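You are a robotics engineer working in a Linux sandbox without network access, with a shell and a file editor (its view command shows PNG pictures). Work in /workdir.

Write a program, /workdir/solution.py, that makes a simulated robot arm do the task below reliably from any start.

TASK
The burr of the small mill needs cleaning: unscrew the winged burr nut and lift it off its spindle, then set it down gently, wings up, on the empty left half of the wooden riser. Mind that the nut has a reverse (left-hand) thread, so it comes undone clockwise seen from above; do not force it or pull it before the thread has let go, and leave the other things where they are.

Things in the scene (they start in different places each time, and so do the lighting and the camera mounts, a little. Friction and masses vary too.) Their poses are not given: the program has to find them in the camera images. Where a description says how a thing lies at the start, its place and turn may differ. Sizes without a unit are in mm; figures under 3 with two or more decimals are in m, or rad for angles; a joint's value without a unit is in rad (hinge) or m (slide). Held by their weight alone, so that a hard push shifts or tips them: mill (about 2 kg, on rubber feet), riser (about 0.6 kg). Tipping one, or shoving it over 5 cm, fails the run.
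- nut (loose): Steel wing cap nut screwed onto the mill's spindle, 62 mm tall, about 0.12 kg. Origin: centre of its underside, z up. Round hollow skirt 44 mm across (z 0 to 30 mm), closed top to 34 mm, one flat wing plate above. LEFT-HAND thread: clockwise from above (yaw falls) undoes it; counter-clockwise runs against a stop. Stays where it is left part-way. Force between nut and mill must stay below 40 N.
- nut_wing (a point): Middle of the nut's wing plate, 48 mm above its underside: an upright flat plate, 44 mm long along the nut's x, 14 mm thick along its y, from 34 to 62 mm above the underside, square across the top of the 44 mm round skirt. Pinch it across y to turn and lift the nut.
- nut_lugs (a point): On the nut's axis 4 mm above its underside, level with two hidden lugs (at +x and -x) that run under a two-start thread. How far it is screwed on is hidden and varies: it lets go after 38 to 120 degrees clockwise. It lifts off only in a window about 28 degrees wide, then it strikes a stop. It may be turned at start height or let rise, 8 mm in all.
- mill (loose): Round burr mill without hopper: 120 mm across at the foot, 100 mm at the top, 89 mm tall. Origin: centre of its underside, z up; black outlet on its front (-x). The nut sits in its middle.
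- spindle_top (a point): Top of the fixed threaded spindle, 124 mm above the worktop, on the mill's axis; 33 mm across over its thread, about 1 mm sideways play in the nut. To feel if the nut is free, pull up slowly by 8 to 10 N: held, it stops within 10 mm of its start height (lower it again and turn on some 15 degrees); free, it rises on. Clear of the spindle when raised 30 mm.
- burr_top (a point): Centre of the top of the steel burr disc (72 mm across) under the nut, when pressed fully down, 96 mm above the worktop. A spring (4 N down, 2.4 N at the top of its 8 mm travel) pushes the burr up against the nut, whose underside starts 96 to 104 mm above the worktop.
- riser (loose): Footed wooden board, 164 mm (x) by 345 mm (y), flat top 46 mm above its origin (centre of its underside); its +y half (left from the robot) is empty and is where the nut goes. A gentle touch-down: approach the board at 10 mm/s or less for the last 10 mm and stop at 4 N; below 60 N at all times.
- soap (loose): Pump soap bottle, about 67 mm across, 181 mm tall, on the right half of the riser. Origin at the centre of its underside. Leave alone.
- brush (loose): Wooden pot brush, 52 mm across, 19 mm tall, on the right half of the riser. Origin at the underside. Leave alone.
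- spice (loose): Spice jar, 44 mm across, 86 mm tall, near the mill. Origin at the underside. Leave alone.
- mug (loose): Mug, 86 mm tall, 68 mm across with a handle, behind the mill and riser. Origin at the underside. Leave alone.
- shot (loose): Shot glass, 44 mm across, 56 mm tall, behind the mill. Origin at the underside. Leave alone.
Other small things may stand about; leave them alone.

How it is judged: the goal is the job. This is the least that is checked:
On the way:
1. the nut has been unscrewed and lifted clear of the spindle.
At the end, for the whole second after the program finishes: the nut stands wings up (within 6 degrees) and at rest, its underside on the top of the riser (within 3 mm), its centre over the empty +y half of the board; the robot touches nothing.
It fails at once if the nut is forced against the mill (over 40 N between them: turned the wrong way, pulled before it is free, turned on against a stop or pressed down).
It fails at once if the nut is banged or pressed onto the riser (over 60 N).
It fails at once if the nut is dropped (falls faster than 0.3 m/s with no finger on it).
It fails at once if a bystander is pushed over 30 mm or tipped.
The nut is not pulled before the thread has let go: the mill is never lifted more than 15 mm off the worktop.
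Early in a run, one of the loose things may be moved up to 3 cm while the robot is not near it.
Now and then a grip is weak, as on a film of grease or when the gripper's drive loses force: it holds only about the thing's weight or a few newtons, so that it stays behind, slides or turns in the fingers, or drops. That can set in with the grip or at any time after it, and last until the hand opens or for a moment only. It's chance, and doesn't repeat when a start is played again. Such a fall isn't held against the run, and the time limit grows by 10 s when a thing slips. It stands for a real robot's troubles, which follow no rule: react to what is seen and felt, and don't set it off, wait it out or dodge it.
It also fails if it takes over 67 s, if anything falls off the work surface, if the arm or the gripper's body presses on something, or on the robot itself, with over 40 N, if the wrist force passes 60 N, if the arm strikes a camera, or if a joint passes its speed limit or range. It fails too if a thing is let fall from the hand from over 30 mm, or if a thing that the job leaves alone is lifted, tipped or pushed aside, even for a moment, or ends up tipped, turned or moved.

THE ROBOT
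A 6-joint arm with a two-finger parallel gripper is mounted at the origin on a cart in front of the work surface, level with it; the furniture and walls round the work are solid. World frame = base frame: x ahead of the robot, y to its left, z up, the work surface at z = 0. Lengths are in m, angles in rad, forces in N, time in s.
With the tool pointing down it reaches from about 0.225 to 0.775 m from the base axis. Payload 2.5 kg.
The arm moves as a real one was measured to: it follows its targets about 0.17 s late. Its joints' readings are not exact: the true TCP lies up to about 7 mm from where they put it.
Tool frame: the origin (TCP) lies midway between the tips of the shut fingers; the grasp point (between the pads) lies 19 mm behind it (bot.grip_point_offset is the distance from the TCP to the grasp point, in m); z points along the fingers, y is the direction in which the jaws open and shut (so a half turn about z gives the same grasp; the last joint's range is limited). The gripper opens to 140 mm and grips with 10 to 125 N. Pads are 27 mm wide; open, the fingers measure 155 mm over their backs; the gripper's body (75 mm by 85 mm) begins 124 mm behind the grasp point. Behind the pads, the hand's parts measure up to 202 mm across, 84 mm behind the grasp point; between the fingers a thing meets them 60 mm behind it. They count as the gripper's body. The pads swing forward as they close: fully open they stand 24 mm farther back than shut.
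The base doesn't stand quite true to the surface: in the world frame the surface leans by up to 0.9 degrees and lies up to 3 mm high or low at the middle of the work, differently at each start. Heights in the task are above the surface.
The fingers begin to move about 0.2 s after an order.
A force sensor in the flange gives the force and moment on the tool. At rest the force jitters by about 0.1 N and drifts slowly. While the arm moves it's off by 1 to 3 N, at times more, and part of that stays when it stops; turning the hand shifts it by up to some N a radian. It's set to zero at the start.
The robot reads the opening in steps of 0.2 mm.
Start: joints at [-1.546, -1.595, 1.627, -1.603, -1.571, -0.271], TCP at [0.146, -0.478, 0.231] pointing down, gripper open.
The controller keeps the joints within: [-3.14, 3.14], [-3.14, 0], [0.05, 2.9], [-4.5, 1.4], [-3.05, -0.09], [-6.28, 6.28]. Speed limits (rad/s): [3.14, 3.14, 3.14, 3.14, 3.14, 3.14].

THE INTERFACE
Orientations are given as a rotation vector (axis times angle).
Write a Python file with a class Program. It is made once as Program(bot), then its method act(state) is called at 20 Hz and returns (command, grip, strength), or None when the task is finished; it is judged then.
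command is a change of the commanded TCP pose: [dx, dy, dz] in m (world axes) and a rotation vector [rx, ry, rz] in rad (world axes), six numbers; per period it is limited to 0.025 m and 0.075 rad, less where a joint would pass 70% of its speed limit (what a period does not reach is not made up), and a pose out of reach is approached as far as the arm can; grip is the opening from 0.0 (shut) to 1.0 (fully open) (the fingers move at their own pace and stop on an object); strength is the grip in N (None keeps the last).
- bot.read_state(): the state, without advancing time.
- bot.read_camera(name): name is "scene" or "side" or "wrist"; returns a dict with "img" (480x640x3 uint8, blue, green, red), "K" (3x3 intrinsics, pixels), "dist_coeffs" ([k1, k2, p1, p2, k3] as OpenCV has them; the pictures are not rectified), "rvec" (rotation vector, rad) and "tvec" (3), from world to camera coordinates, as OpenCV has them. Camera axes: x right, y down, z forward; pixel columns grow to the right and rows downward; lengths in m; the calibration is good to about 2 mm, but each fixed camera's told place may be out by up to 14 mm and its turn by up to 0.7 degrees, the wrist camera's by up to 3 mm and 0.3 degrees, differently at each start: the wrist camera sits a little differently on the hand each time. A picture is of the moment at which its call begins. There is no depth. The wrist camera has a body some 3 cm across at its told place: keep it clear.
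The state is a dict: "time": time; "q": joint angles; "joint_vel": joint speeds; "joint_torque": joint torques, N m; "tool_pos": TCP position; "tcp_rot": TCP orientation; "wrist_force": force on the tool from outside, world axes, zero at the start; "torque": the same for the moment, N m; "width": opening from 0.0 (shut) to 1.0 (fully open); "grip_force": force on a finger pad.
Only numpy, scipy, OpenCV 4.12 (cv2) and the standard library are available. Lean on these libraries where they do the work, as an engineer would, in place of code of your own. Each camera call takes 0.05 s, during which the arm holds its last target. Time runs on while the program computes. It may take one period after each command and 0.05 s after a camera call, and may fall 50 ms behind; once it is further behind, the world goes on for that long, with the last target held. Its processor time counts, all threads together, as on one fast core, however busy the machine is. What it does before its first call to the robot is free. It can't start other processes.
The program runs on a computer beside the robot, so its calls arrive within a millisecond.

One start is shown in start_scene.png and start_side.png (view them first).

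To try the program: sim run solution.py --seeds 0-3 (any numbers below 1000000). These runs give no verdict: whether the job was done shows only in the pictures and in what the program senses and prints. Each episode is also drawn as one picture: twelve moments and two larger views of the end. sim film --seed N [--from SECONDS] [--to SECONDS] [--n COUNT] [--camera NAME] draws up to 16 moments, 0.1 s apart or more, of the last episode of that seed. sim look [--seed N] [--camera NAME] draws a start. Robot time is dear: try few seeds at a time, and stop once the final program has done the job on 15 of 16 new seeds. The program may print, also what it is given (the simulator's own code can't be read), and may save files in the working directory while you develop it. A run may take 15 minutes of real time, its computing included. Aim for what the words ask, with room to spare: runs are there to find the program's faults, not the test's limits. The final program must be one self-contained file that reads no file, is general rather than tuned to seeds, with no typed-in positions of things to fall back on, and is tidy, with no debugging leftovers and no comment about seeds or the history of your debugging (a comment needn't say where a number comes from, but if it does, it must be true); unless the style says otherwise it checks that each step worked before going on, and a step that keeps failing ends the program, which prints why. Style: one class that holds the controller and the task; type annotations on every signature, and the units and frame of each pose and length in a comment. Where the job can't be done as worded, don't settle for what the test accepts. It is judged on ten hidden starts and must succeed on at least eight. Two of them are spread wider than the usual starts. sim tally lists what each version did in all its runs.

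View /workdir/start_scene.png

View /workdir/start_side.png

```bash
cd /workdir; ls -la; sim --help; sim run --help; sim look --help; sim film --help; nproc; python3 -c "import cv2,scipy,numpy;print(cv2.__version__,scipy.__version__,numpy.__version__)"
```

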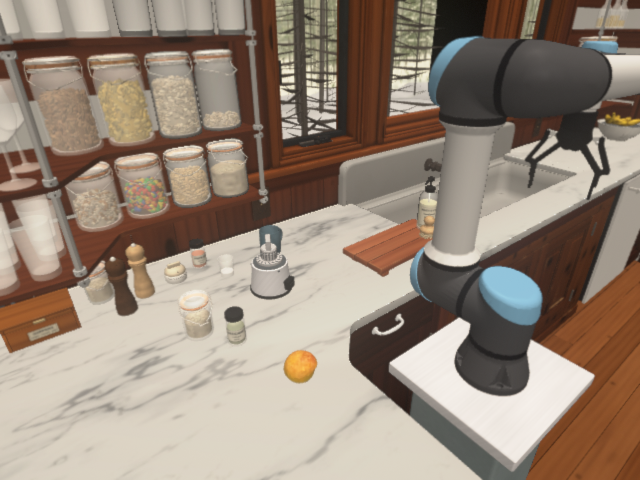

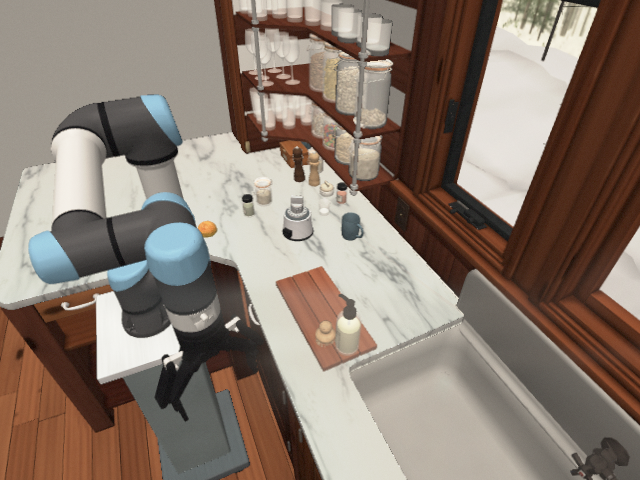

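```text
total 864
drwxr-xr-x  3 agent agent   4096 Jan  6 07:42 .
drwxr-xr-x 23 root  root    4096 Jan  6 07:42 ..
drwxr-xr-x  2 agent agent   4096 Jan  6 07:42 pics
-rw-r--r--  1 agent agent 394139 Jan  1  1970 start_scene.png
-rw-r--r--  1 agent agent 474330 Jan  1  1970 start_side.png
usage: sim [-h] {run,look,film,tally} ...

positional arguments:
  {run,look,film,tally}

options:
  -h, --help            show this help message and exit
usage: sim run [-h] [--seeds SEEDS] [--film] program

positional arguments:
  program

options:
  -h, --help     show this help message and exit
  --seeds SEEDS
  --film
usage: sim look [-h] [--seed SEED] [--camera CAMERA]

options:
  -h, --help       show this help message and exit
  --seed SEED
  --camera CAMERA
usage: sim film [-h] [--seed SEED] [--from START] [--to STOP] [--n N]
                [--camera CAMERA]

options:
  -h, --help       show this help message and exit
  --seed SEED
  --from START
  --to STOP
  --n N
  --camera CAMERA
4
4.12.0 1.16.1 2.3.5
```

```bash
cd /workdir; sim look --seed 1 --camera wrist; sim look --seed 1; sim look --seed 2 --camera side; ls pics; sim tally
```

```text
picture: /workdir/pics/look_1.png
picture: /workdir/pics/look_2.png
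picture: /workdir/pics/look_3.png
look_1.png
look_2.png
look_3.png
no runs yet
```

View /workdir/pics/look_1.png

View /workdir/pics/look_2.png

View /workdir/pics/look_3.png

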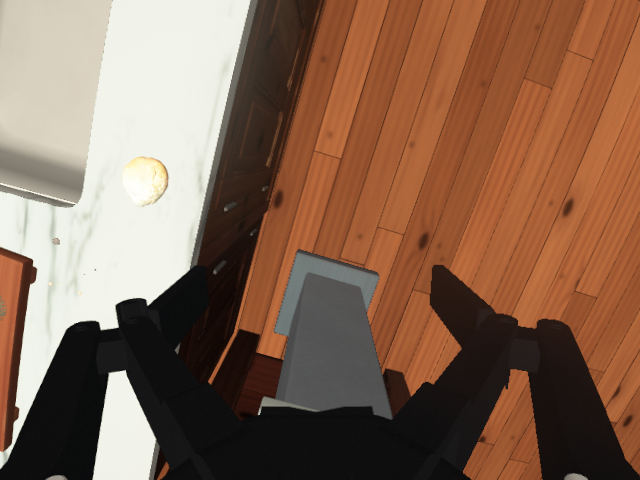

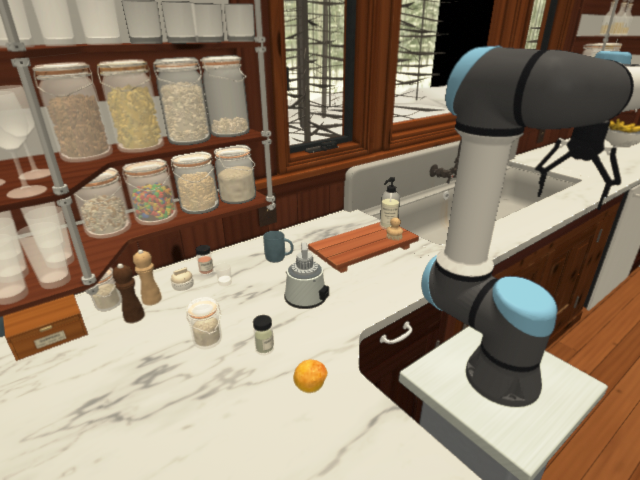

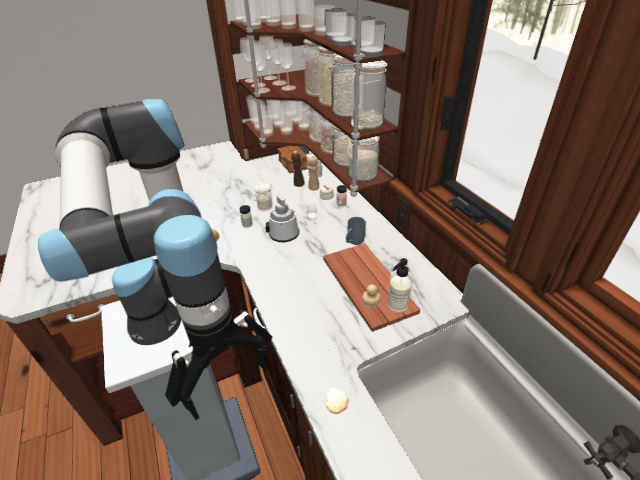

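```bash
cd /workdir; mkdir -p dev data; cat > dev/p0.py <<'E'
import numpy as np, pickle, os, glob
class Program:
    def __init__(s,bot):
        s.bot=bot
    def act(s,st):
        d={'st':st}
        for n in ('scene','side','wrist'): d[n]=s.bot.read_camera(n)
        k=len(glob.glob('/workdir/data/s0_*.pkl'))
        pickle.dump(d,open(f'/workdir/data/s0_{k}_{os.getpid()}.pkl','wb'))
        np.set_printoptions(precision=4,suppress=True)
        print(st, s.bot.grip_point_offset, [a for a in dir(s.bot) if a[0]!='_'])
        for n in ('scene','side','wrist'): print(n,{k:v for k,v in d[n].items() if k!='img'})
        return None
E
time sim run dev/p0.py --seeds 0-1; ls data
```

```text
seed 0: ran (1.45 s)
  peaks (forces smoothed over 0.04 s; joint_speed as a share of its limit): {'wrist_N': 0.02, 'joint_speed': 0.0}
  printed:
    {'time': 0.0, 'q': array([-1.5463, -1.5945,  1.6272, -1.6035, -1.5708, -0.2713]), 'joint_vel': array([ 0.001 , -0.0004, -0.0024, -0.0002, -0.0016, -0.0001]), 'joint_torque': array([ -0.1102, -22.3901, -23.7002,  -2.6551,   0.001 ,   0.0086]), 'tool_pos': array([ 0.1458, -0.4783,  0.2312]), 'tcp_rot': array([-2.5245,  1.8698,  0.    ]), 'wrist_force': array([0., 0., 0.]), 'torque': array([-0.0001, -0.0007,  0.0004]), 'grip_force': 0.0, 'width': 1.0003499999999999} 0.0188 ['MotionError', 'grip_point_offset', 'read_camera', 'read_state']
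    scene {'K': array([[406.408 ,   0.    , 323.5243],
           [  0.    , 406.408 , 239.4983],
           [  0.    ,   0.    ,   1.    ]]), 'dist_coeffs': array([-0.0087,  0.    ,  0.    ,  0.    ,  0.    ]), 'rvec': array([ 0.9776, -2.1461,  1.2658]), 'tvec': array([0.3456, 0.2813, 0.8778])}
    side {'K': array([[399.3255,   0.    , 324.9942],
           [  0.    , 399.3255, 235.5766],
           [  0.    ,   0.    ,   1.    ]]), 'dist_coeffs': array([-0.0281,  0.    ,  0.    ,  0.    ,  0.    ]), 'rvec': array([ 2.1776, -0.5262,  0.2172]), 'tvec': array([-0.4971,  0.2506,  1.1865])}
    wrist {'K': array([[339.5235,   0.    , 320.996 ],
           [  0.    , 339.5235, 237.4095],
           [  0.    ,   0.    ,   1.    ]]), 'dist_coeffs': array([-0.0534,  0.    ,  0.    ,  0.    ,  0.    ]), 'rvec': array([-0.4566,  3.0534,  0.3528]), 'tvec': array([-0.0012,  0.457 ,  0.5746])}
seed 1: ran (1.45 s)
  peaks (forces smoothed over 0.04 s; joint_speed as a share of its limit): {'wrist_N': 0.01, 'joint_speed': 0.0}
  printed:
    {'time': 0.0, 'q': array([-1.5463, -1.5945,  1.6272, -1.6035, -1.5708, -0.2713]), 'joint_vel': array([-0.0006,  0.0001, -0.0011, -0.0003,  0.0024,  0.0017]), 'joint_torque': array([  0.3233, -22.7987, -23.6632,  -2.6345,   0.0486,   0.0202]), 'tool_pos': array([ 0.1458, -0.4783,  0.2312]), 'tcp_rot': array([ 2.5245, -1.8698,  0.    ]), 'wrist_force': array([0., 0., 0.]), 'torque': array([0.0083, 0.0055, 0.0031]), 'grip_force': 0.0, 'width': 1.0003499999999999} 0.0188 ['MotionError', 'grip_point_offset', 'read_camera', 'read_state']
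    scene {'K': array([[406.408 ,   0.    , 323.5243],
           [  0.    , 406.408 , 239.4983],
           [  0.    ,   0.    ,   1.    ]]), 'dist_coeffs': array([-0.0087,  0.    ,  0.    ,  0.    ,  0.    ]), 'rvec': array([ 1.0432, -2.1186,  1.2727]), 'tvec': array([0.388 , 0.2975, 0.8639])}
    side {'K': array([[399.3255,   0.    , 324.9942],
           [  0.    , 399.3255, 235.5766],
           [  0.    ,   0.    ,   1.    ]]), 'dist_coeffs': array([-0.0281,  0.    ,  0.    ,  0.    ,  0.    ]), 'rvec': array([ 2.2299, -0.518 ,  0.2088]), 'tvec': array([-0.5148,  0.2272,  1.2046])}
    wrist {'K': array([[339.5235,   0.    , 320.996 ],
           [  0.    , 339.5235, 237.4095],
           [  0.    ,   0.    ,   1.    ]]), 'dist_coeffs': array([-0.0534,  0.    ,  0.    ,  0.    ,  0.    ]), 'rvec': array([-0.4566,  3.0534,  0.3528]), 'tvec': array([-0.0012,  0.457 ,  0.5746])}
2 run
s0_0_948.pkl
s0_1_949.pkl

real	0m8.344s
user	0m0.028s
sys	0m0.015s
```

```bash
cd /workdir; cat > dev/u.py <<'E'
import numpy as np, cv2, pickle, glob
from scipy.spatial.transform import Rotation as Rot
np.set_printoptions(precision=4,suppress=True,linewidth=160)
def pose(c):
    R=cv2.Rodrigues(np.array(c['rvec']))[0]; return R,-R.T@c['tvec']
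def back(c,uv,z):
    R,p=pose(c); n=cv2.undistortPoints(np.array(uv,float).reshape(-1,1,2),c['K'],c['dist_coeffs']).reshape(-1,2)
    d=np.c_[n,np.ones(len(n))]@R
    return p+d*((z-p[2])/d[:,2])[:,None]
def proj(c,P):
    return cv2.projectPoints(np.array(P,float).reshape(-1,3),c['rvec'],c['tvec'],c['K'],c['dist_coeffs'])[0].reshape(-1,2)
E
cat > dev/a.py <<'E'
from u import *
ims=[]
for f in sorted(glob.glob('../data/s0_*')):
    d=pickle.load(open(f,'rb'))
    for n in('scene','side','wrist'): print(n,pose(d[n])[1])
    Rt=Rot.from_rotvec(d['st']['tcp_rot']).as_matrix(); R,p=pose(d['wrist'])
    print(Rt, '\ncam in tool',Rt.T@(p-d['st']['tool_pos']),'\n',Rt.T@R.T)
    row=[]
    for n in('scene','side'):
        X,Y=np.meshgrid(np.arange(.9,.1,-.002),np.arange(.5,-.6,-.002),indexing='ij')
        uv=proj(d[n],np.c_[X.ravel(),Y.ravel(),0*X.ravel()+.046]).astype(np.float32).reshape(*X.shape,2)
        row.append(cv2.remap(d[n]['img'],uv,None,cv2.INTER_LINEAR))
    ims.append(np.hstack(row))
cv2.imwrite('../pics/a.png',np.vstack(ims))
E
cd dev; python3 a.py
```

View /workdir/pics/a.png

```text
scene [-0.2572  0.6874  0.6684]
side [ 0.152  -0.9216  0.9462]
wrist [ 0.1675 -0.5511  0.4552]
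[[ 0.2915 -0.9566 -0.    ]
 [-0.9566 -0.2915 -0.    ]
 [ 0.      0.     -1.    ]] 
cam in tool [ 0.076   0.0004 -0.224 ] 
 [[ 0.0011 -0.9736 -0.2281]
 [ 1.      0.001   0.0005]
 [-0.0002 -0.2281  0.9736]]
scene [-0.2849  0.6605  0.6721]
side [ 0.1227 -0.9342  0.911 ]
wrist [ 0.1675 -0.5511  0.4552]
[[ 0.2915 -0.9566 -0.    ]
 [-0.9566 -0.2915  0.    ]
 [-0.      0.     -1.    ]] 
cam in tool [ 0.076   0.0004 -0.224 ] 
 [[ 0.0011 -0.9737 -0.228 ]
 [ 1.      0.001   0.0005]
 [-0.0002 -0.228   0.9737]]
```

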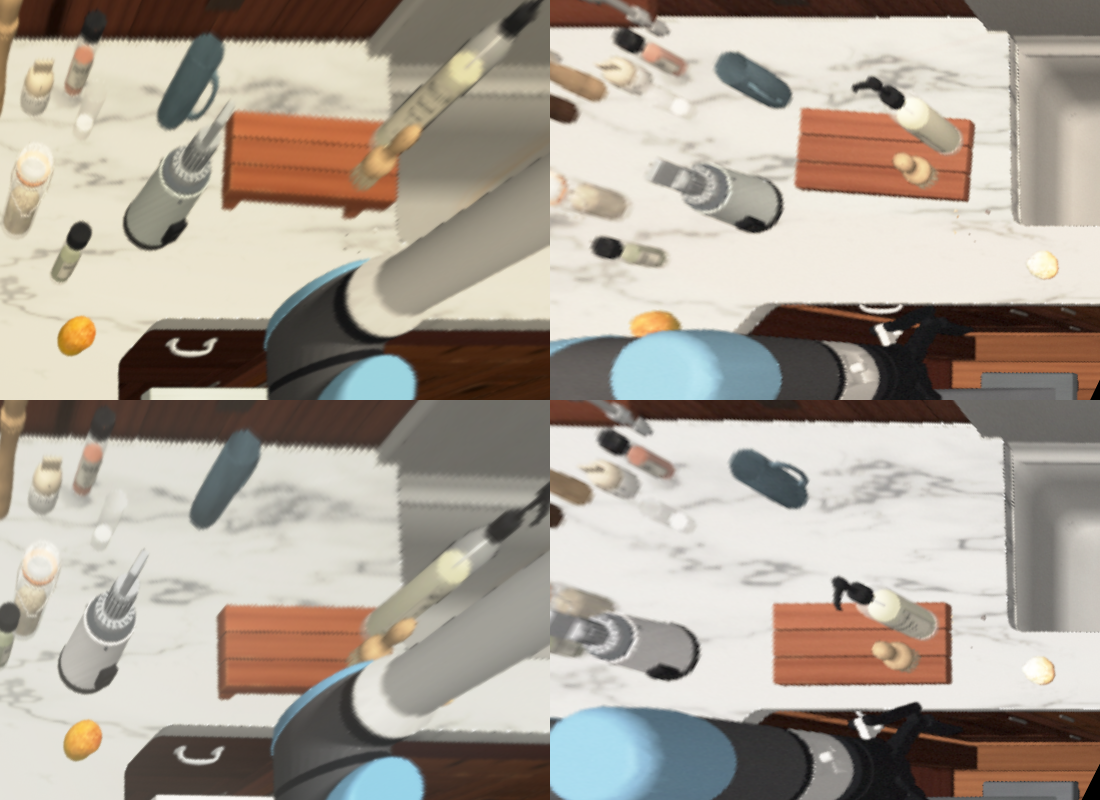

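```bash
cd /workdir; cat > dev/p1.py <<'E'
import numpy as np, pickle, os, glob
from scipy.spatial.transform import Rotation as Rot
class Program:
    def __init__(s,bot):
        s.bot=bot; s.g=s.run(); s.d={'log':[]}
    def act(s,st):
        s.st=st
        s.d['log'].append(st)
        return next(s.g,None)
    def move(s,p,yaw,T):
        p0=s.p.copy();y0=s.yaw;n=int(T*20)
        for i in range(1,n+1):
            u=i/n;u=u*u*(3-2*u)
            q=p0+(np.array(p)-p0)*u;y=y0+(yaw-y0)*u
            c=[*(q-s.p),0,0,y-s.yaw];s.p=q;s.yaw=y
            s.d.setdefault('cmd',[]).append((s.st['time'],*q,y))
            yield c,1.0,None
    def run(s):
        s.p=s.st['tool_pos'].copy();R=Rot.from_rotvec(s.st['tcp_rot']).as_matrix();s.yaw=np.arctan2(R[1,0],R[0,0])
        for n in('scene','side'): s.d[n]=s.bot.read_camera(n)
        yield from s.move([.25,-.42,.33],s.yaw+.25,.8)
        yield from s.move([.43,.05,.33],0,2.0)
        yield from s.move(s.p,0,.5)
        s.d['w1']=s.bot.read_camera('wrist');s.d['st1']=s.st
        for n in('scene','side'): s.d[n+'1']=s.bot.read_camera(n)
        yield from s.move([.43,.22,.24],0,1.0)
        yield from s.move(s.p,0,.5)
        s.d['w2']=s.bot.read_camera('wrist');s.d['st2']=s.st
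        print(s.st['tool_pos'],s.st['wrist_force'],s.st['torque'],s.st['q'])
        pickle.dump(s.d,open(f'/workdir/data/s1_{os.getpid()}.pkl','wb'));print(os.getpid())
E
time sim run dev/p1.py --seeds 2-7; cd dev; cat > a.py <<'E'
from u import *
F=sorted(glob.glob('../data/s1_*'))
D=[pickle.load(open(f,'rb')) for f in F]
for k in('w1','w2'):
    im=[d[k]['img'] for d in D]
    cv2.imwrite(f'../pics/{k}.png',np.vstack([np.hstack(im[:3]),np.hstack(im[3:])]))
E
python3 a.py
```

View /workdir/pics/w1.png

View /workdir/pics/w2.png

```text
seed 2: ran (6.4 s)
  peaks (forces smoothed over 0.04 s; joint_speed as a share of its limit): {'wrist_N': 1.25, 'joint_speed': 0.3}
  printed:
    [0.42999378 0.21995797 0.24002702] [-0.3012597   1.3925424   0.24739838] [ 0.01798037 -0.02389892 -0.01053867] [ 0.1917   -1.63662   1.644744 -1.5789   -1.570788  0.191676]
    1017
seed 3: ran (6.4 s)
  peaks (forces smoothed over 0.04 s; joint_speed as a share of its limit): {'wrist_N': 1.26, 'joint_speed': 0.3}
  printed:
    [0.42998764 0.21995405 0.24001727] [-1.52523098 -0.04590867 -0.32729373] [ 0.01573037 -0.00245381  0.00114299] [ 0.191712 -1.636632  1.64478  -1.578924 -1.570812  0.191688]
    1019
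seed 4: ran (6.4 s)
  peaks (forces smoothed over 0.04 s; joint_speed as a share of its limit): {'wrist_N': 1.26, 'joint_speed': 0.3}
  printed:
    [0.43000271 0.21995697 0.24002769] [ 3.7207332  -1.32894962 -0.01617153] [-0.01175539 -0.13746803  0.03374939] [ 0.191712 -1.636596  1.64472  -1.5789   -1.570812  0.19164 ]
    1016
seed 5: ran (6.4 s)
  peaks (forces smoothed over 0.04 s; joint_speed as a share of its limit): {'wrist_N': 1.25, 'joint_speed': 0.3}
  printed:
    [0.42999587 0.21996132 0.24000767] [-1.7343332  -2.74093805 -0.04862005] [-0.12770507  0.06794803  0.105344  ] [ 0.191724 -1.636596  1.644768 -1.578936 -1.570812  0.191712]
    1018
seed 6: ran (6.4 s)
  peaks (forces smoothed over 0.04 s; joint_speed as a share of its limit): {'wrist_N': 1.26, 'joint_speed': 0.3}
  printed:
    [0.43000731 0.21996774 0.24002068] [-4.51256135 -0.99623101  0.08231216] [-0.00880596  0.09428443 -0.10132752] [ 0.191724 -1.636596  1.644744 -1.578948 -1.5708    0.191664]
    1048
seed 7: ran (6.4 s)
  peaks (forces smoothed over 0.04 s; joint_speed as a share of its limit): {'wrist_N': 1.27, 'joint_speed': 0.3}
  printed:
    [0.42998831 0.21996552 0.24001674] [-2.38734608  0.88803559  0.58659679] [0.04502898 0.02298881 0.02369947] [ 0.191736 -1.636608  1.644756 -1.578912 -1.570812  0.191712]
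    1051
seed 2 drawn, picture: /workdir/pics/film_8_2.png
seed 3 drawn, picture: /workdir/pics/film_8_3.png
seed 4 drawn, picture: /workdir/pics/film_8_4.png
seed 5 drawn, picture: /workdir/pics/film_8_5.png
seed 6 drawn, picture: /workdir/pics/film_8_6.png
seed 7 drawn, picture: /workdir/pics/film_8_7.png
6 run

real	0m50.694s
user	0m0.034s
sys	0m0.014s
```

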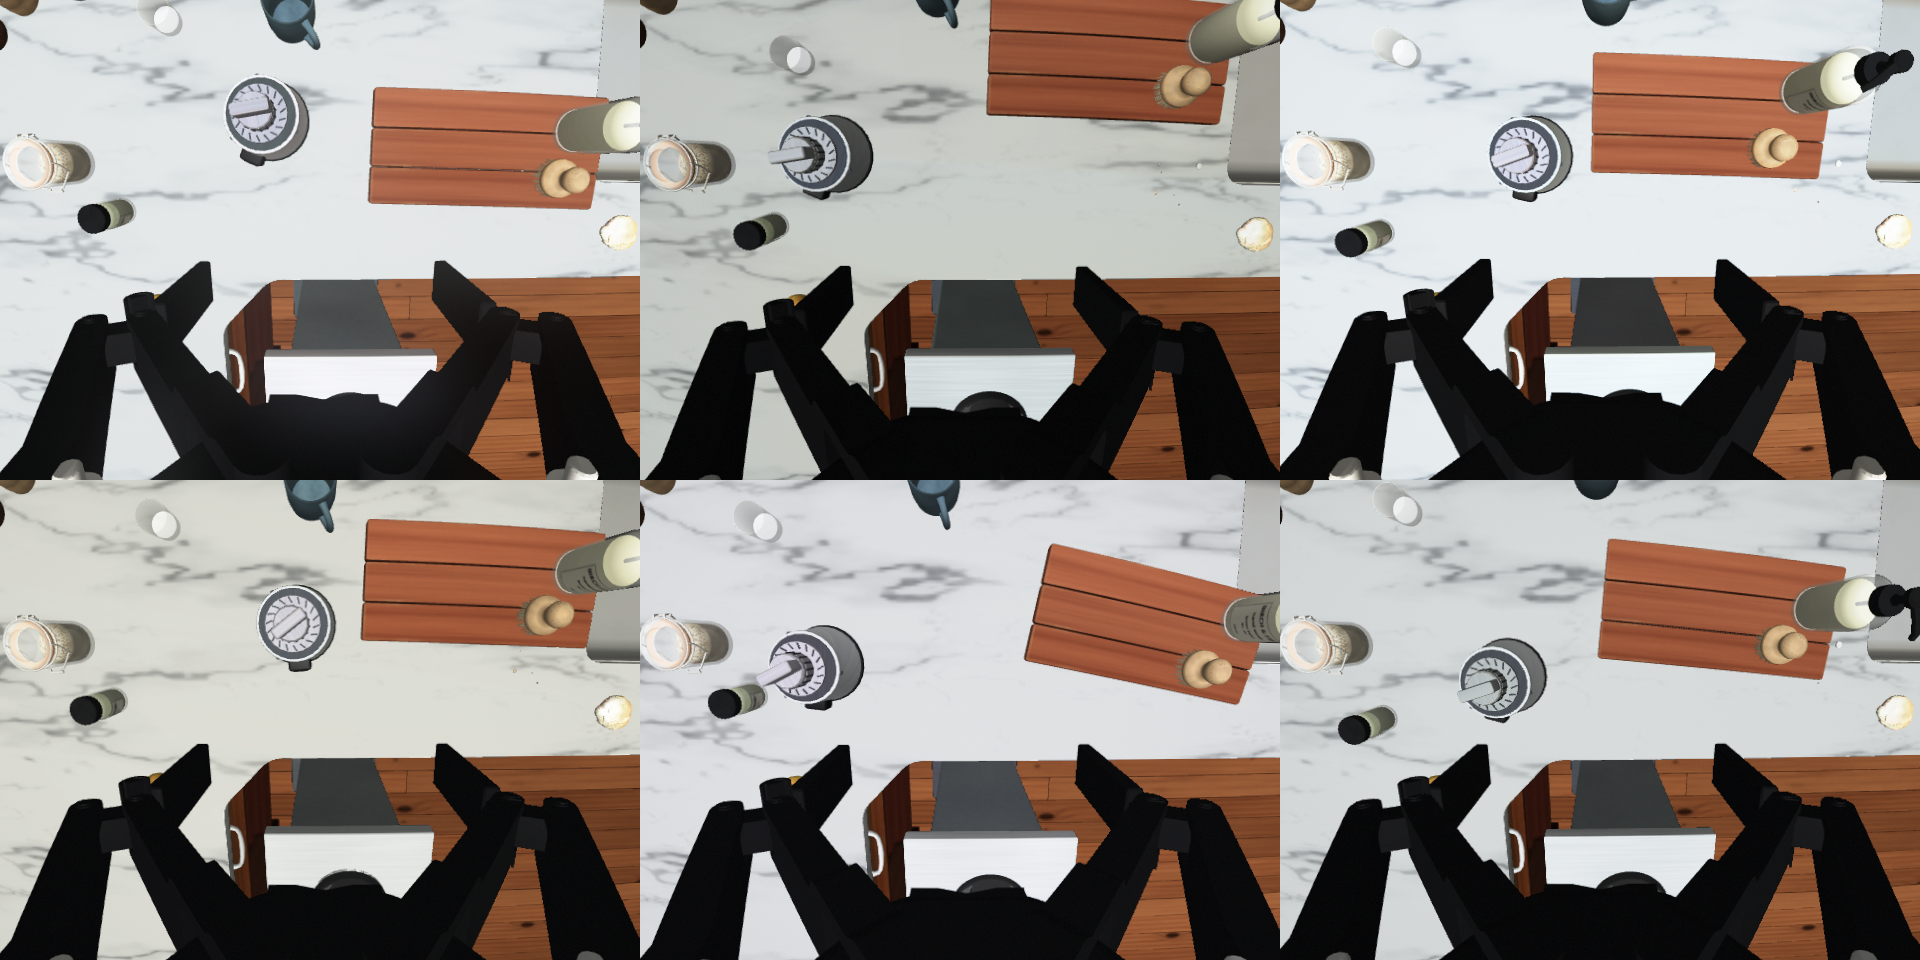

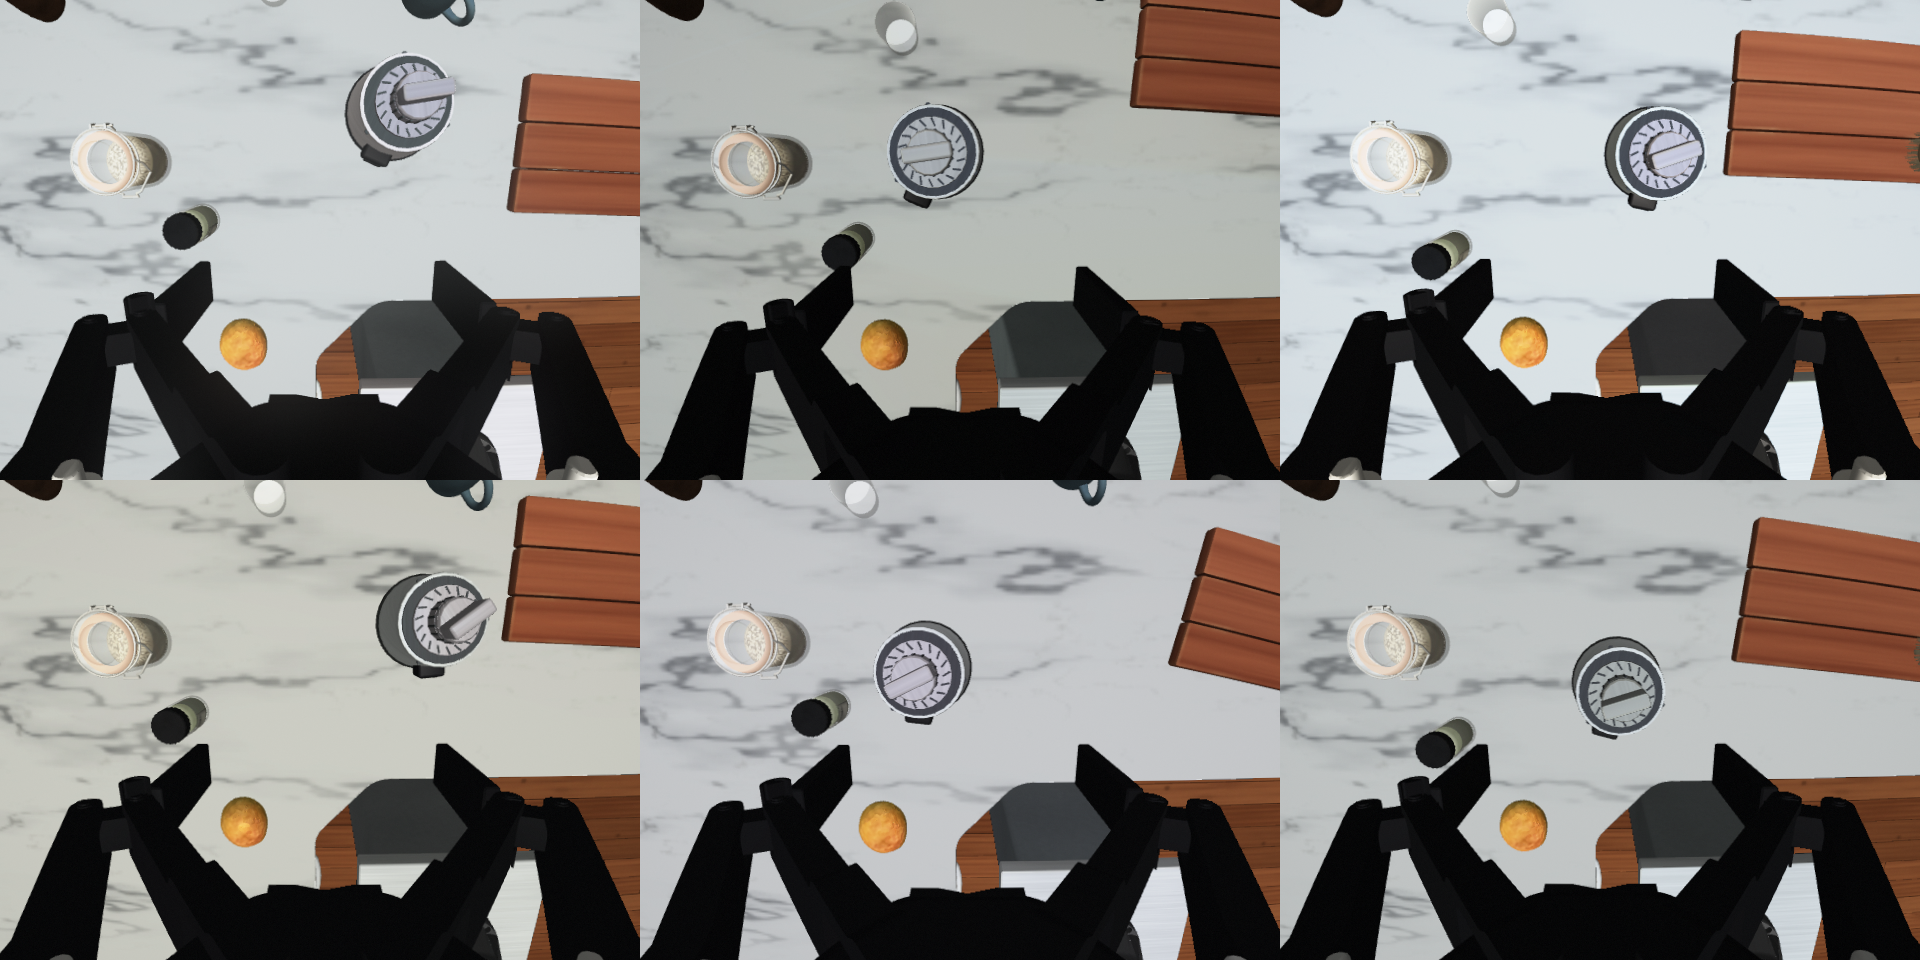

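```bash
cd /workdir/dev; cat > a.py <<'E'
from u import *
F=sorted(glob.glob('../data/s1_*'))
D=[pickle.load(open(f,'rb')) for f in F]
def ortho(c,cx,cy,z,h,r):
    a=np.arange(-h,h,r)
    X,Y=np.meshgrid(cx-a,cy-a,indexing='ij')
    uv=proj(c,np.c_[X.ravel(),Y.ravel(),0*X.ravel()+z]).astype(np.float32).reshape(*X.shape,2)
    return cv2.remap(c['img'],uv,None,cv2.INTER_CUBIC)
U=[(406,101),(294,151),(379,153),(442,141),(279,193),(340,211)]
rows=[[],[],[]]
for d,u in zip(D,U):
    p=back(d['w2'],u,.089)[0];print(p)
    rows[0].append(ortho(d['w2'],*p,.08,.0005));rows[1].append(ortho(d['w1'],*p,.08,.0005));rows[2].append(ortho(d['w2'],p[0],p[1],.162,.08,.0005))
cv2.imwrite('../pics/a.png',np.vstack([np.hstack(r) for r in rows]))
d=D[0]
L=d['log'];C=np.array(d['cmd'])
for s in L[::4]: print(round(s['time'],2),s['tool_pos'],C[np.argmin(abs(C[:,0]-s['time']))][1:4],s['wrist_force'],s['torque'])
E
python3 a.py
```

View /workdir/pics/a.png

```text
[0.5651 0.1304 0.089 ]
[0.5134 0.2485 0.089 ]
[0.5115 0.157  0.089 ]
[0.5247 0.0894 0.089 ]
[0.4684 0.2657 0.089 ]
[0.4484 0.1982 0.089 ]
0.0 [ 0.1458 -0.4783  0.2312] [ 0.1469 -0.4776  0.2323] [0. 0. 0.] [ 0.0012 -0.0022  0.0102]
0.3 [ 0.1489 -0.4764  0.234 ] [ 0.1699 -0.4648  0.2541] [-0.2566 -1.2076 -0.7964] [-0.0635  0.1073 -0.0132]
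0.5 [ 0.171  -0.4645  0.2549] [ 0.2076 -0.4437  0.2898] [-0.2587 -0.251  -0.5334] [-0.0335  0.058  -0.0051]
0.7 [ 0.2067 -0.445   0.2888] [ 0.2404 -0.4254  0.3209] [-0.0839 -0.431  -0.0946] [ 0.0054 -0.038  -0.0029]
0.9 [ 0.2377 -0.4275  0.3184] [ 0.2503 -0.4191  0.33  ] [2.2895 0.4357 0.2732] [ 0.0444 -0.1505  0.0134]
1.1 [ 0.2496 -0.4185  0.3287] [ 0.2577 -0.3998  0.33  ] [ 0.8811 -0.8513  0.4433] [-0.0992 -0.0182  0.0054]
1.3 [ 0.2583 -0.3985  0.3298] [ 0.2732 -0.3593  0.33  ] [ 0.4579 -1.0404  0.425 ] [-0.1248  0.0066  0.011 ]
1.5 [ 0.2739 -0.359   0.3301] [ 0.2947 -0.3033  0.33  ] [ 1.3095 -1.6058 -1.3849] [-0.1129 -0.0005  0.0103]
1.7 [ 0.2954 -0.3041  0.3302] [ 0.3199 -0.2375  0.33  ] [ 0.826  -1.7133 -0.5003] [-0.0688 -0.0295  0.0025]
1.9 [ 0.3208 -0.2391  0.3302] [ 0.3467 -0.1674  0.33  ] [ 1.8054 -0.926   0.4626] [-0.0546 -0.0375  0.011 ]
2.1 [ 0.3475 -0.1699  0.3302] [ 0.373  -0.0987  0.33  ] [ 1.6565 -1.8384  0.5872] [-0.036  -0.0705  0.0112]
2.3 [ 0.3735 -0.1019  0.3301] [ 0.3966 -0.0371  0.33  ] [ 2.4752 -0.884  -0.4104] [-0.0117 -0.1156  0.0153]
2.5 [ 0.3966 -0.0407  0.3301] [0.4154 0.0119 0.33  ] [ 3.4655 -1.7153 -0.3394] [ 0.0381 -0.1433  0.0244]
2.7 [0.4148 0.0083 0.3301] [0.4271 0.0425 0.33  ] [ 3.6399 -1.1153 -0.3912] [ 0.0712 -0.1518  0.0282]
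2.9 [0.4261 0.0392 0.33  ] [0.43 0.05 0.33] [ 3.7761 -0.2147  0.5519] [ 0.0812 -0.1785  0.0343]
3.1 [0.4296 0.0488 0.33  ] [0.43 0.05 0.33] [ 3.3925 -1.0988 -0.0094] [ 0.0113 -0.1453  0.035 ]
3.3 [0.43   0.0499 0.33  ] [0.43 0.05 0.33] [ 3.5255 -1.1955  0.5086] [-0.0165 -0.1341  0.0326]
3.65 [0.43   0.0502 0.3299] [0.43   0.0603 0.3245] [ 3.5597 -1.5805 -0.0383] [-0.0846 -0.1308  0.0317]
3.85 [0.4302 0.0625 0.3234] [0.43   0.0979 0.3046] [ 3.3465 -2.105   0.7519] [-0.1407 -0.1315  0.0375]
4.05 [0.4306 0.0981 0.3045] [0.43   0.1477 0.2783] [ 3.3349 -1.7748 -0.5829] [-0.0721 -0.1251  0.0352]
4.25 [0.4308 0.146  0.2792] [0.43   0.1934 0.2541] [ 3.3656 -1.3168 -0.8362] [-0.0005 -0.1362  0.0456]
4.45 [0.4305 0.1903 0.2557] [0.43   0.2188 0.2407] [ 3.2121 -0.9525 -0.3682] [ 0.0863 -0.1256  0.0242]
4.65 [0.43   0.2151 0.2425] [0.43 0.22 0.24] [ 3.861  -0.2713 -0.3908] [ 0.0935 -0.1307  0.0291]
4.85 [0.43   0.2195 0.2402] [0.43 0.22 0.24] [ 3.6267 -1.2263  0.376 ] [-0.0034 -0.132   0.0352]
5.05 [0.43 0.22 0.24] [0.43 0.22 0.24] [ 3.7207 -1.3289 -0.0162] [-0.0118 -0.1375  0.0337]
```

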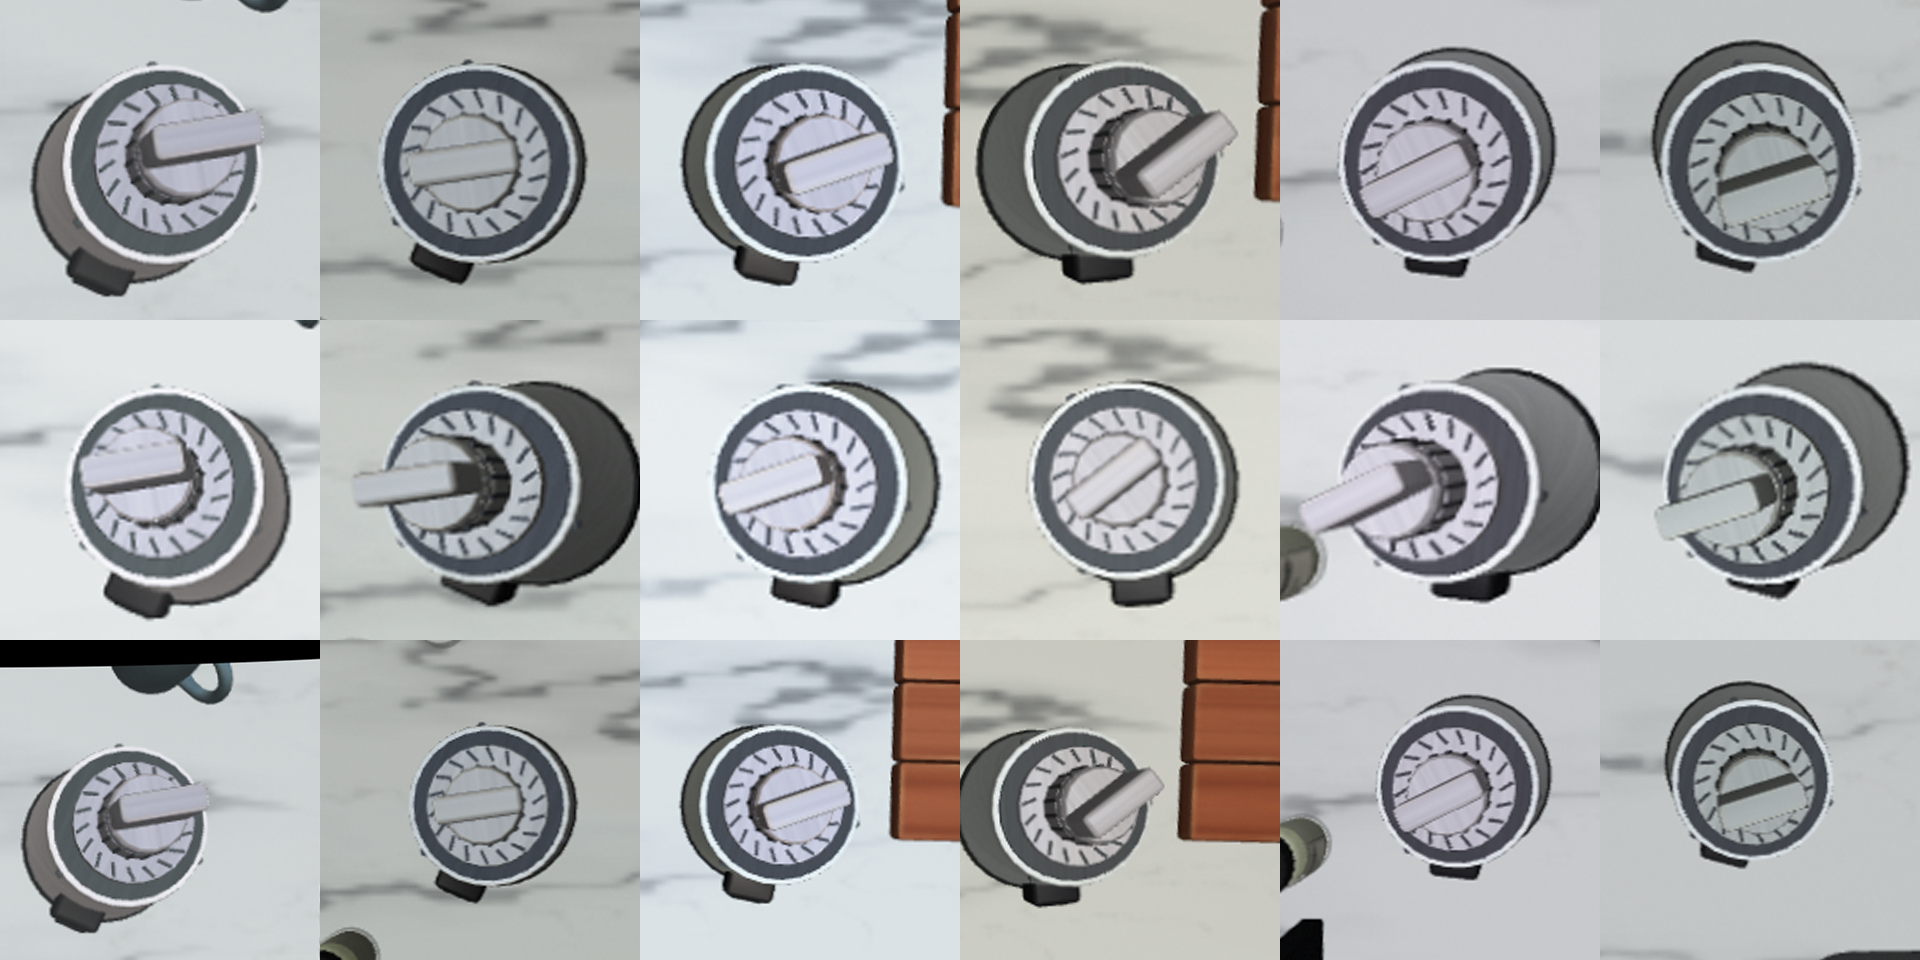

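```bash
cd /workdir/dev; cat > v.py <<'E'
from u import *
import time
from scipy.optimize import least_squares
from scipy.ndimage import map_coordinates
def plan(c,img,org,z,size,res):
    R=cv2.Rodrigues(c['rvec'])[0]
    H=np.c_[R[:,0]*res,R[:,1]*res,R@np.r_[org,z]+c['tvec']]
    m=cv2.initUndistortRectifyMap(c['K'],c['dist_coeffs'],np.linalg.inv(H),np.eye(3),size,cv2.CV_32FC1)
    return cv2.remap(img,*m,cv2.INTER_LINEAR)
def grey(c): return cv2.cvtColor(c['img'],cv2.COLOR_BGR2GRAY).astype(np.float32)
def coarse(c):
    org=np.array([.2,-.3]);res=.002
    g=plan(c,grey(c),org,.089,(300,450),res)
    r=np.hypot(*np.mgrid[-26:27,-26:27])*res
    t=np.where((r>.0365)&(r<.0465),0,1).astype(np.float32);m=((r>.027)&(r<.0505)).astype(np.float32)
    s=np.nan_to_num(cv2.matchTemplate(g,t,cv2.TM_CCOEFF_NORMED,mask=m),posinf=0,neginf=0)
    _,b,_,l=cv2.minMaxLoc(s);cv2.circle(s,l,15,0,-1)
    return org+(np.array(l)+26)*res,b,s.max()
def edge(c,ctr,z,r,sign,span):
    a=np.linspace(0,2*np.pi,120,endpoint=False);d=np.c_[np.cos(a),np.sin(a)]
    rr=r+np.arange(-span,span+1e-6,.00025)
    P=ctr+d[:,None]*rr[None,:,None]
    uv=proj(c,np.c_[P.reshape(-1,2),np.full(P.size//2,z)]).astype(np.float32).reshape(len(a),-1,2)
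    p=cv2.remap(grey(c),uv,None,cv2.INTER_CUBIC)
    g=sign*np.gradient(cv2.GaussianBlur(p,(9,1),1.5),axis=1)
    k=g.argmax(1);i=np.arange(len(a));ok=(g[i,k]>3)&(k>0)&(k<len(rr)-1)
    return uv[i,k][ok]
def ring(c,ctr,z,r=.0465,sign=1,fitz=True):
    x=np.r_[ctr,z if fitz else r]
    for span in(.006,.002):
        zz,r_=(x[2],r) if fitz else (z,x[2])
        uv=edge(c,x[:2],zz,r_,sign,span)
        f=lambda x:(np.linalg.norm(back(c,uv,x[2] if fitz else z)[:,:2]-x[:2],axis=1)-(r if fitz else x[2]))
        s=least_squares(f,x,loss='cauchy',f_scale=.0003,x_scale=.001);x=s.x
    return x,(abs(s.fun)<.0006).sum(),np.median(abs(s.fun))
if __name__=='__main__':
  for f in sorted(glob.glob('../data/s1_*')):
    d=pickle.load(open(f,'rb'))
    for k in('w1','w2'):
        t=time.time();p,b,b2=coarse(d[k]);t1=time.time()
        x=ring(d[k],p,.089,fitz=False)
        print(k,p,round(b,2),round(b2,2),x[0]*1000,x[1:],ring(d[k],x[0][:2],.1,.036,-1,False)[0]*1000,round(t1-t,3),round(time.time()-t1,3))
        d[k+'c']=proj(d[k],np.r_[x[0][:2],.089]);d[k+'r']=x[0][2]
    zs=np.arange(.07,.11,.0001);e=[np.linalg.norm(back(d['w1'],d['w1c'],z)-back(d['w2'],d['w2c'],z)) for z in zs];z=zs[np.argmin(e)]
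    print('  tri z',z,min(e),'r',[d[k+'r']*(pose(d[k])[1][2]-z)/(pose(d[k])[1][2]-.089) for k in('w1','w2')])
E
python3 v.py; cat > a.py <<'E'
from u import *
for f in sorted(glob.glob('../data/s1_*')):
    d=pickle.load(open(f,'rb'))
    h=cv2.cvtColor(d['w1']['img'],cv2.COLOR_BGR2HSV)
    m=(h[...,1]>90)&((h[...,0]<14)|(h[...,0]>170));m[230:]=0;m[:,:340]=0;m[:,500:]=0
    print(np.percentile(h[m],[2,50,98],axis=0).T.tolist())
E
python3 a.py
```

```text
w1 [0.562 0.13 ] 0.71 0.24 [562.3755 128.9354  46.0115] (np.int64(120), np.float64(0.00021777287419925614)) [562.3945 129.4571  36.2443] 0.029 0.023
w2 [0.564 0.128] 0.69 0.32 [563.7302 128.6487  46.435 ] (np.int64(113), np.float64(2.6306070098094242e-05)) [564.0435 128.1483  36.3849] 0.021 0.025
  tri z 0.08990000000000058 0.0013279784157471627 r [np.float64(0.0459224856876851), np.float64(0.04632356457174459)]
w1 [0.512 0.25 ] 0.6 0.3 [511.8851 249.4128  46.2748] (np.int64(111), np.float64(0.00021450973240923904)) [511.4832 250.2776  36.1754] 0.02 0.022
w2 [0.512 0.25 ] 0.78 0.29 [512.0632 250.3525  46.4769] (np.int64(120), np.float64(0.00021670203750637218)) [511.8469 250.2871  36.3289] 0.021 0.021
  tri z 0.08630000000000047 0.0001874962026589905 r [np.float64(0.046543534760545756), np.float64(0.046811476693971066)]
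w1 [0.51  0.154] 0.76 0.3 [509.9531 153.8476  45.937 ] (np.int64(120), np.float64(1.4998413622391987e-05)) [509.8114 153.6148  35.9887] 0.021 0.018
w2 [0.51  0.154] 0.78 0.32 [510.1434 154.2757  46.1587] (np.int64(120), np.float64(0.0001755807644383267)) [510.0256 154.326   35.9733] 0.021 0.019
  tri z 0.08790000000000052 0.00019326992285374913 r [np.float64(0.046045715507615985), np.float64(0.04629405778783019)]
w1 [0.524 0.088] 0.78 0.23 [524.6008  86.9627  45.8911] (np.int64(119), np.float64(0.00022396625192313765)) [524.1891  86.7331  35.7099] 0.023 0.022
w2 [0.526 0.086] 0.67 0.27 [525.4432  87.3947  46.1194] (np.int64(111), np.float64(0.00016813821888490496)) [525.026   87.528   35.8039] 0.02 0.025
  tri z 0.08810000000000053 0.0008540738655407496 r [np.float64(0.045979872374847686), np.float64(0.046230071226776685)]
w1 [0.466 0.27 ] 0.55 0.23 [467.0047 268.0194  46.6886] (np.int64(107), np.float64(0.00023277876559166938)) [466.7962 269.473   36.7271] 0.018 0.017
w2 [0.468 0.268] 0.72 0.37 [467.5754 266.8063  47.0706] (np.int64(120), np.float64(0.00020783230567267968)) [467.3942 266.9525  37.018 ] 0.018 0.022
  tri z 0.09240000000000065 0.0006354126405658469 r [np.float64(0.04634717046132313), np.float64(0.04664387340689033)]
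w1 [0.446 0.198] 0.64 0.32 [445.4045 198.0648  46.4176] (np.int64(113), np.float64(0.00022373214154856533)) [445.3115 198.1416  36.2559] 0.022 0.024
w2 [0.446 0.198] 0.77 0.37 [446.578  197.7846  46.5817] (np.int64(120), np.float64(0.0002167594447988197)) [446.2738 197.6179  36.4005] 0.022 0.021
  tri z 0.08950000000000057 0.0011911027406082636 r [np.float64(0.04636767389932422), np.float64(0.046519556035758435)]
[[8.0, 9.0, 10.0], [123.0, 145.0, 153.0], [102.0, 174.0, 192.0]]
[[8.0, 9.0, 10.0], [150.0, 160.0, 170.0], [50.0, 143.0, 159.0]]
[[8.0, 9.0, 10.0], [140.0, 148.0, 161.0], [90.0, 179.0, 195.0]]
[[8.0, 9.0, 10.0], [151.0, 161.0, 169.57999999999993], [69.0, 164.0, 182.0]]
[[8.0, 8.0, 10.0], [145.0, 156.0, 166.0], [73.0, 164.0, 183.0]]
[[8.0, 9.0, 10.0], [145.0, 157.0, 167.0], [80.54000000000002, 159.0, 175.0]]
```

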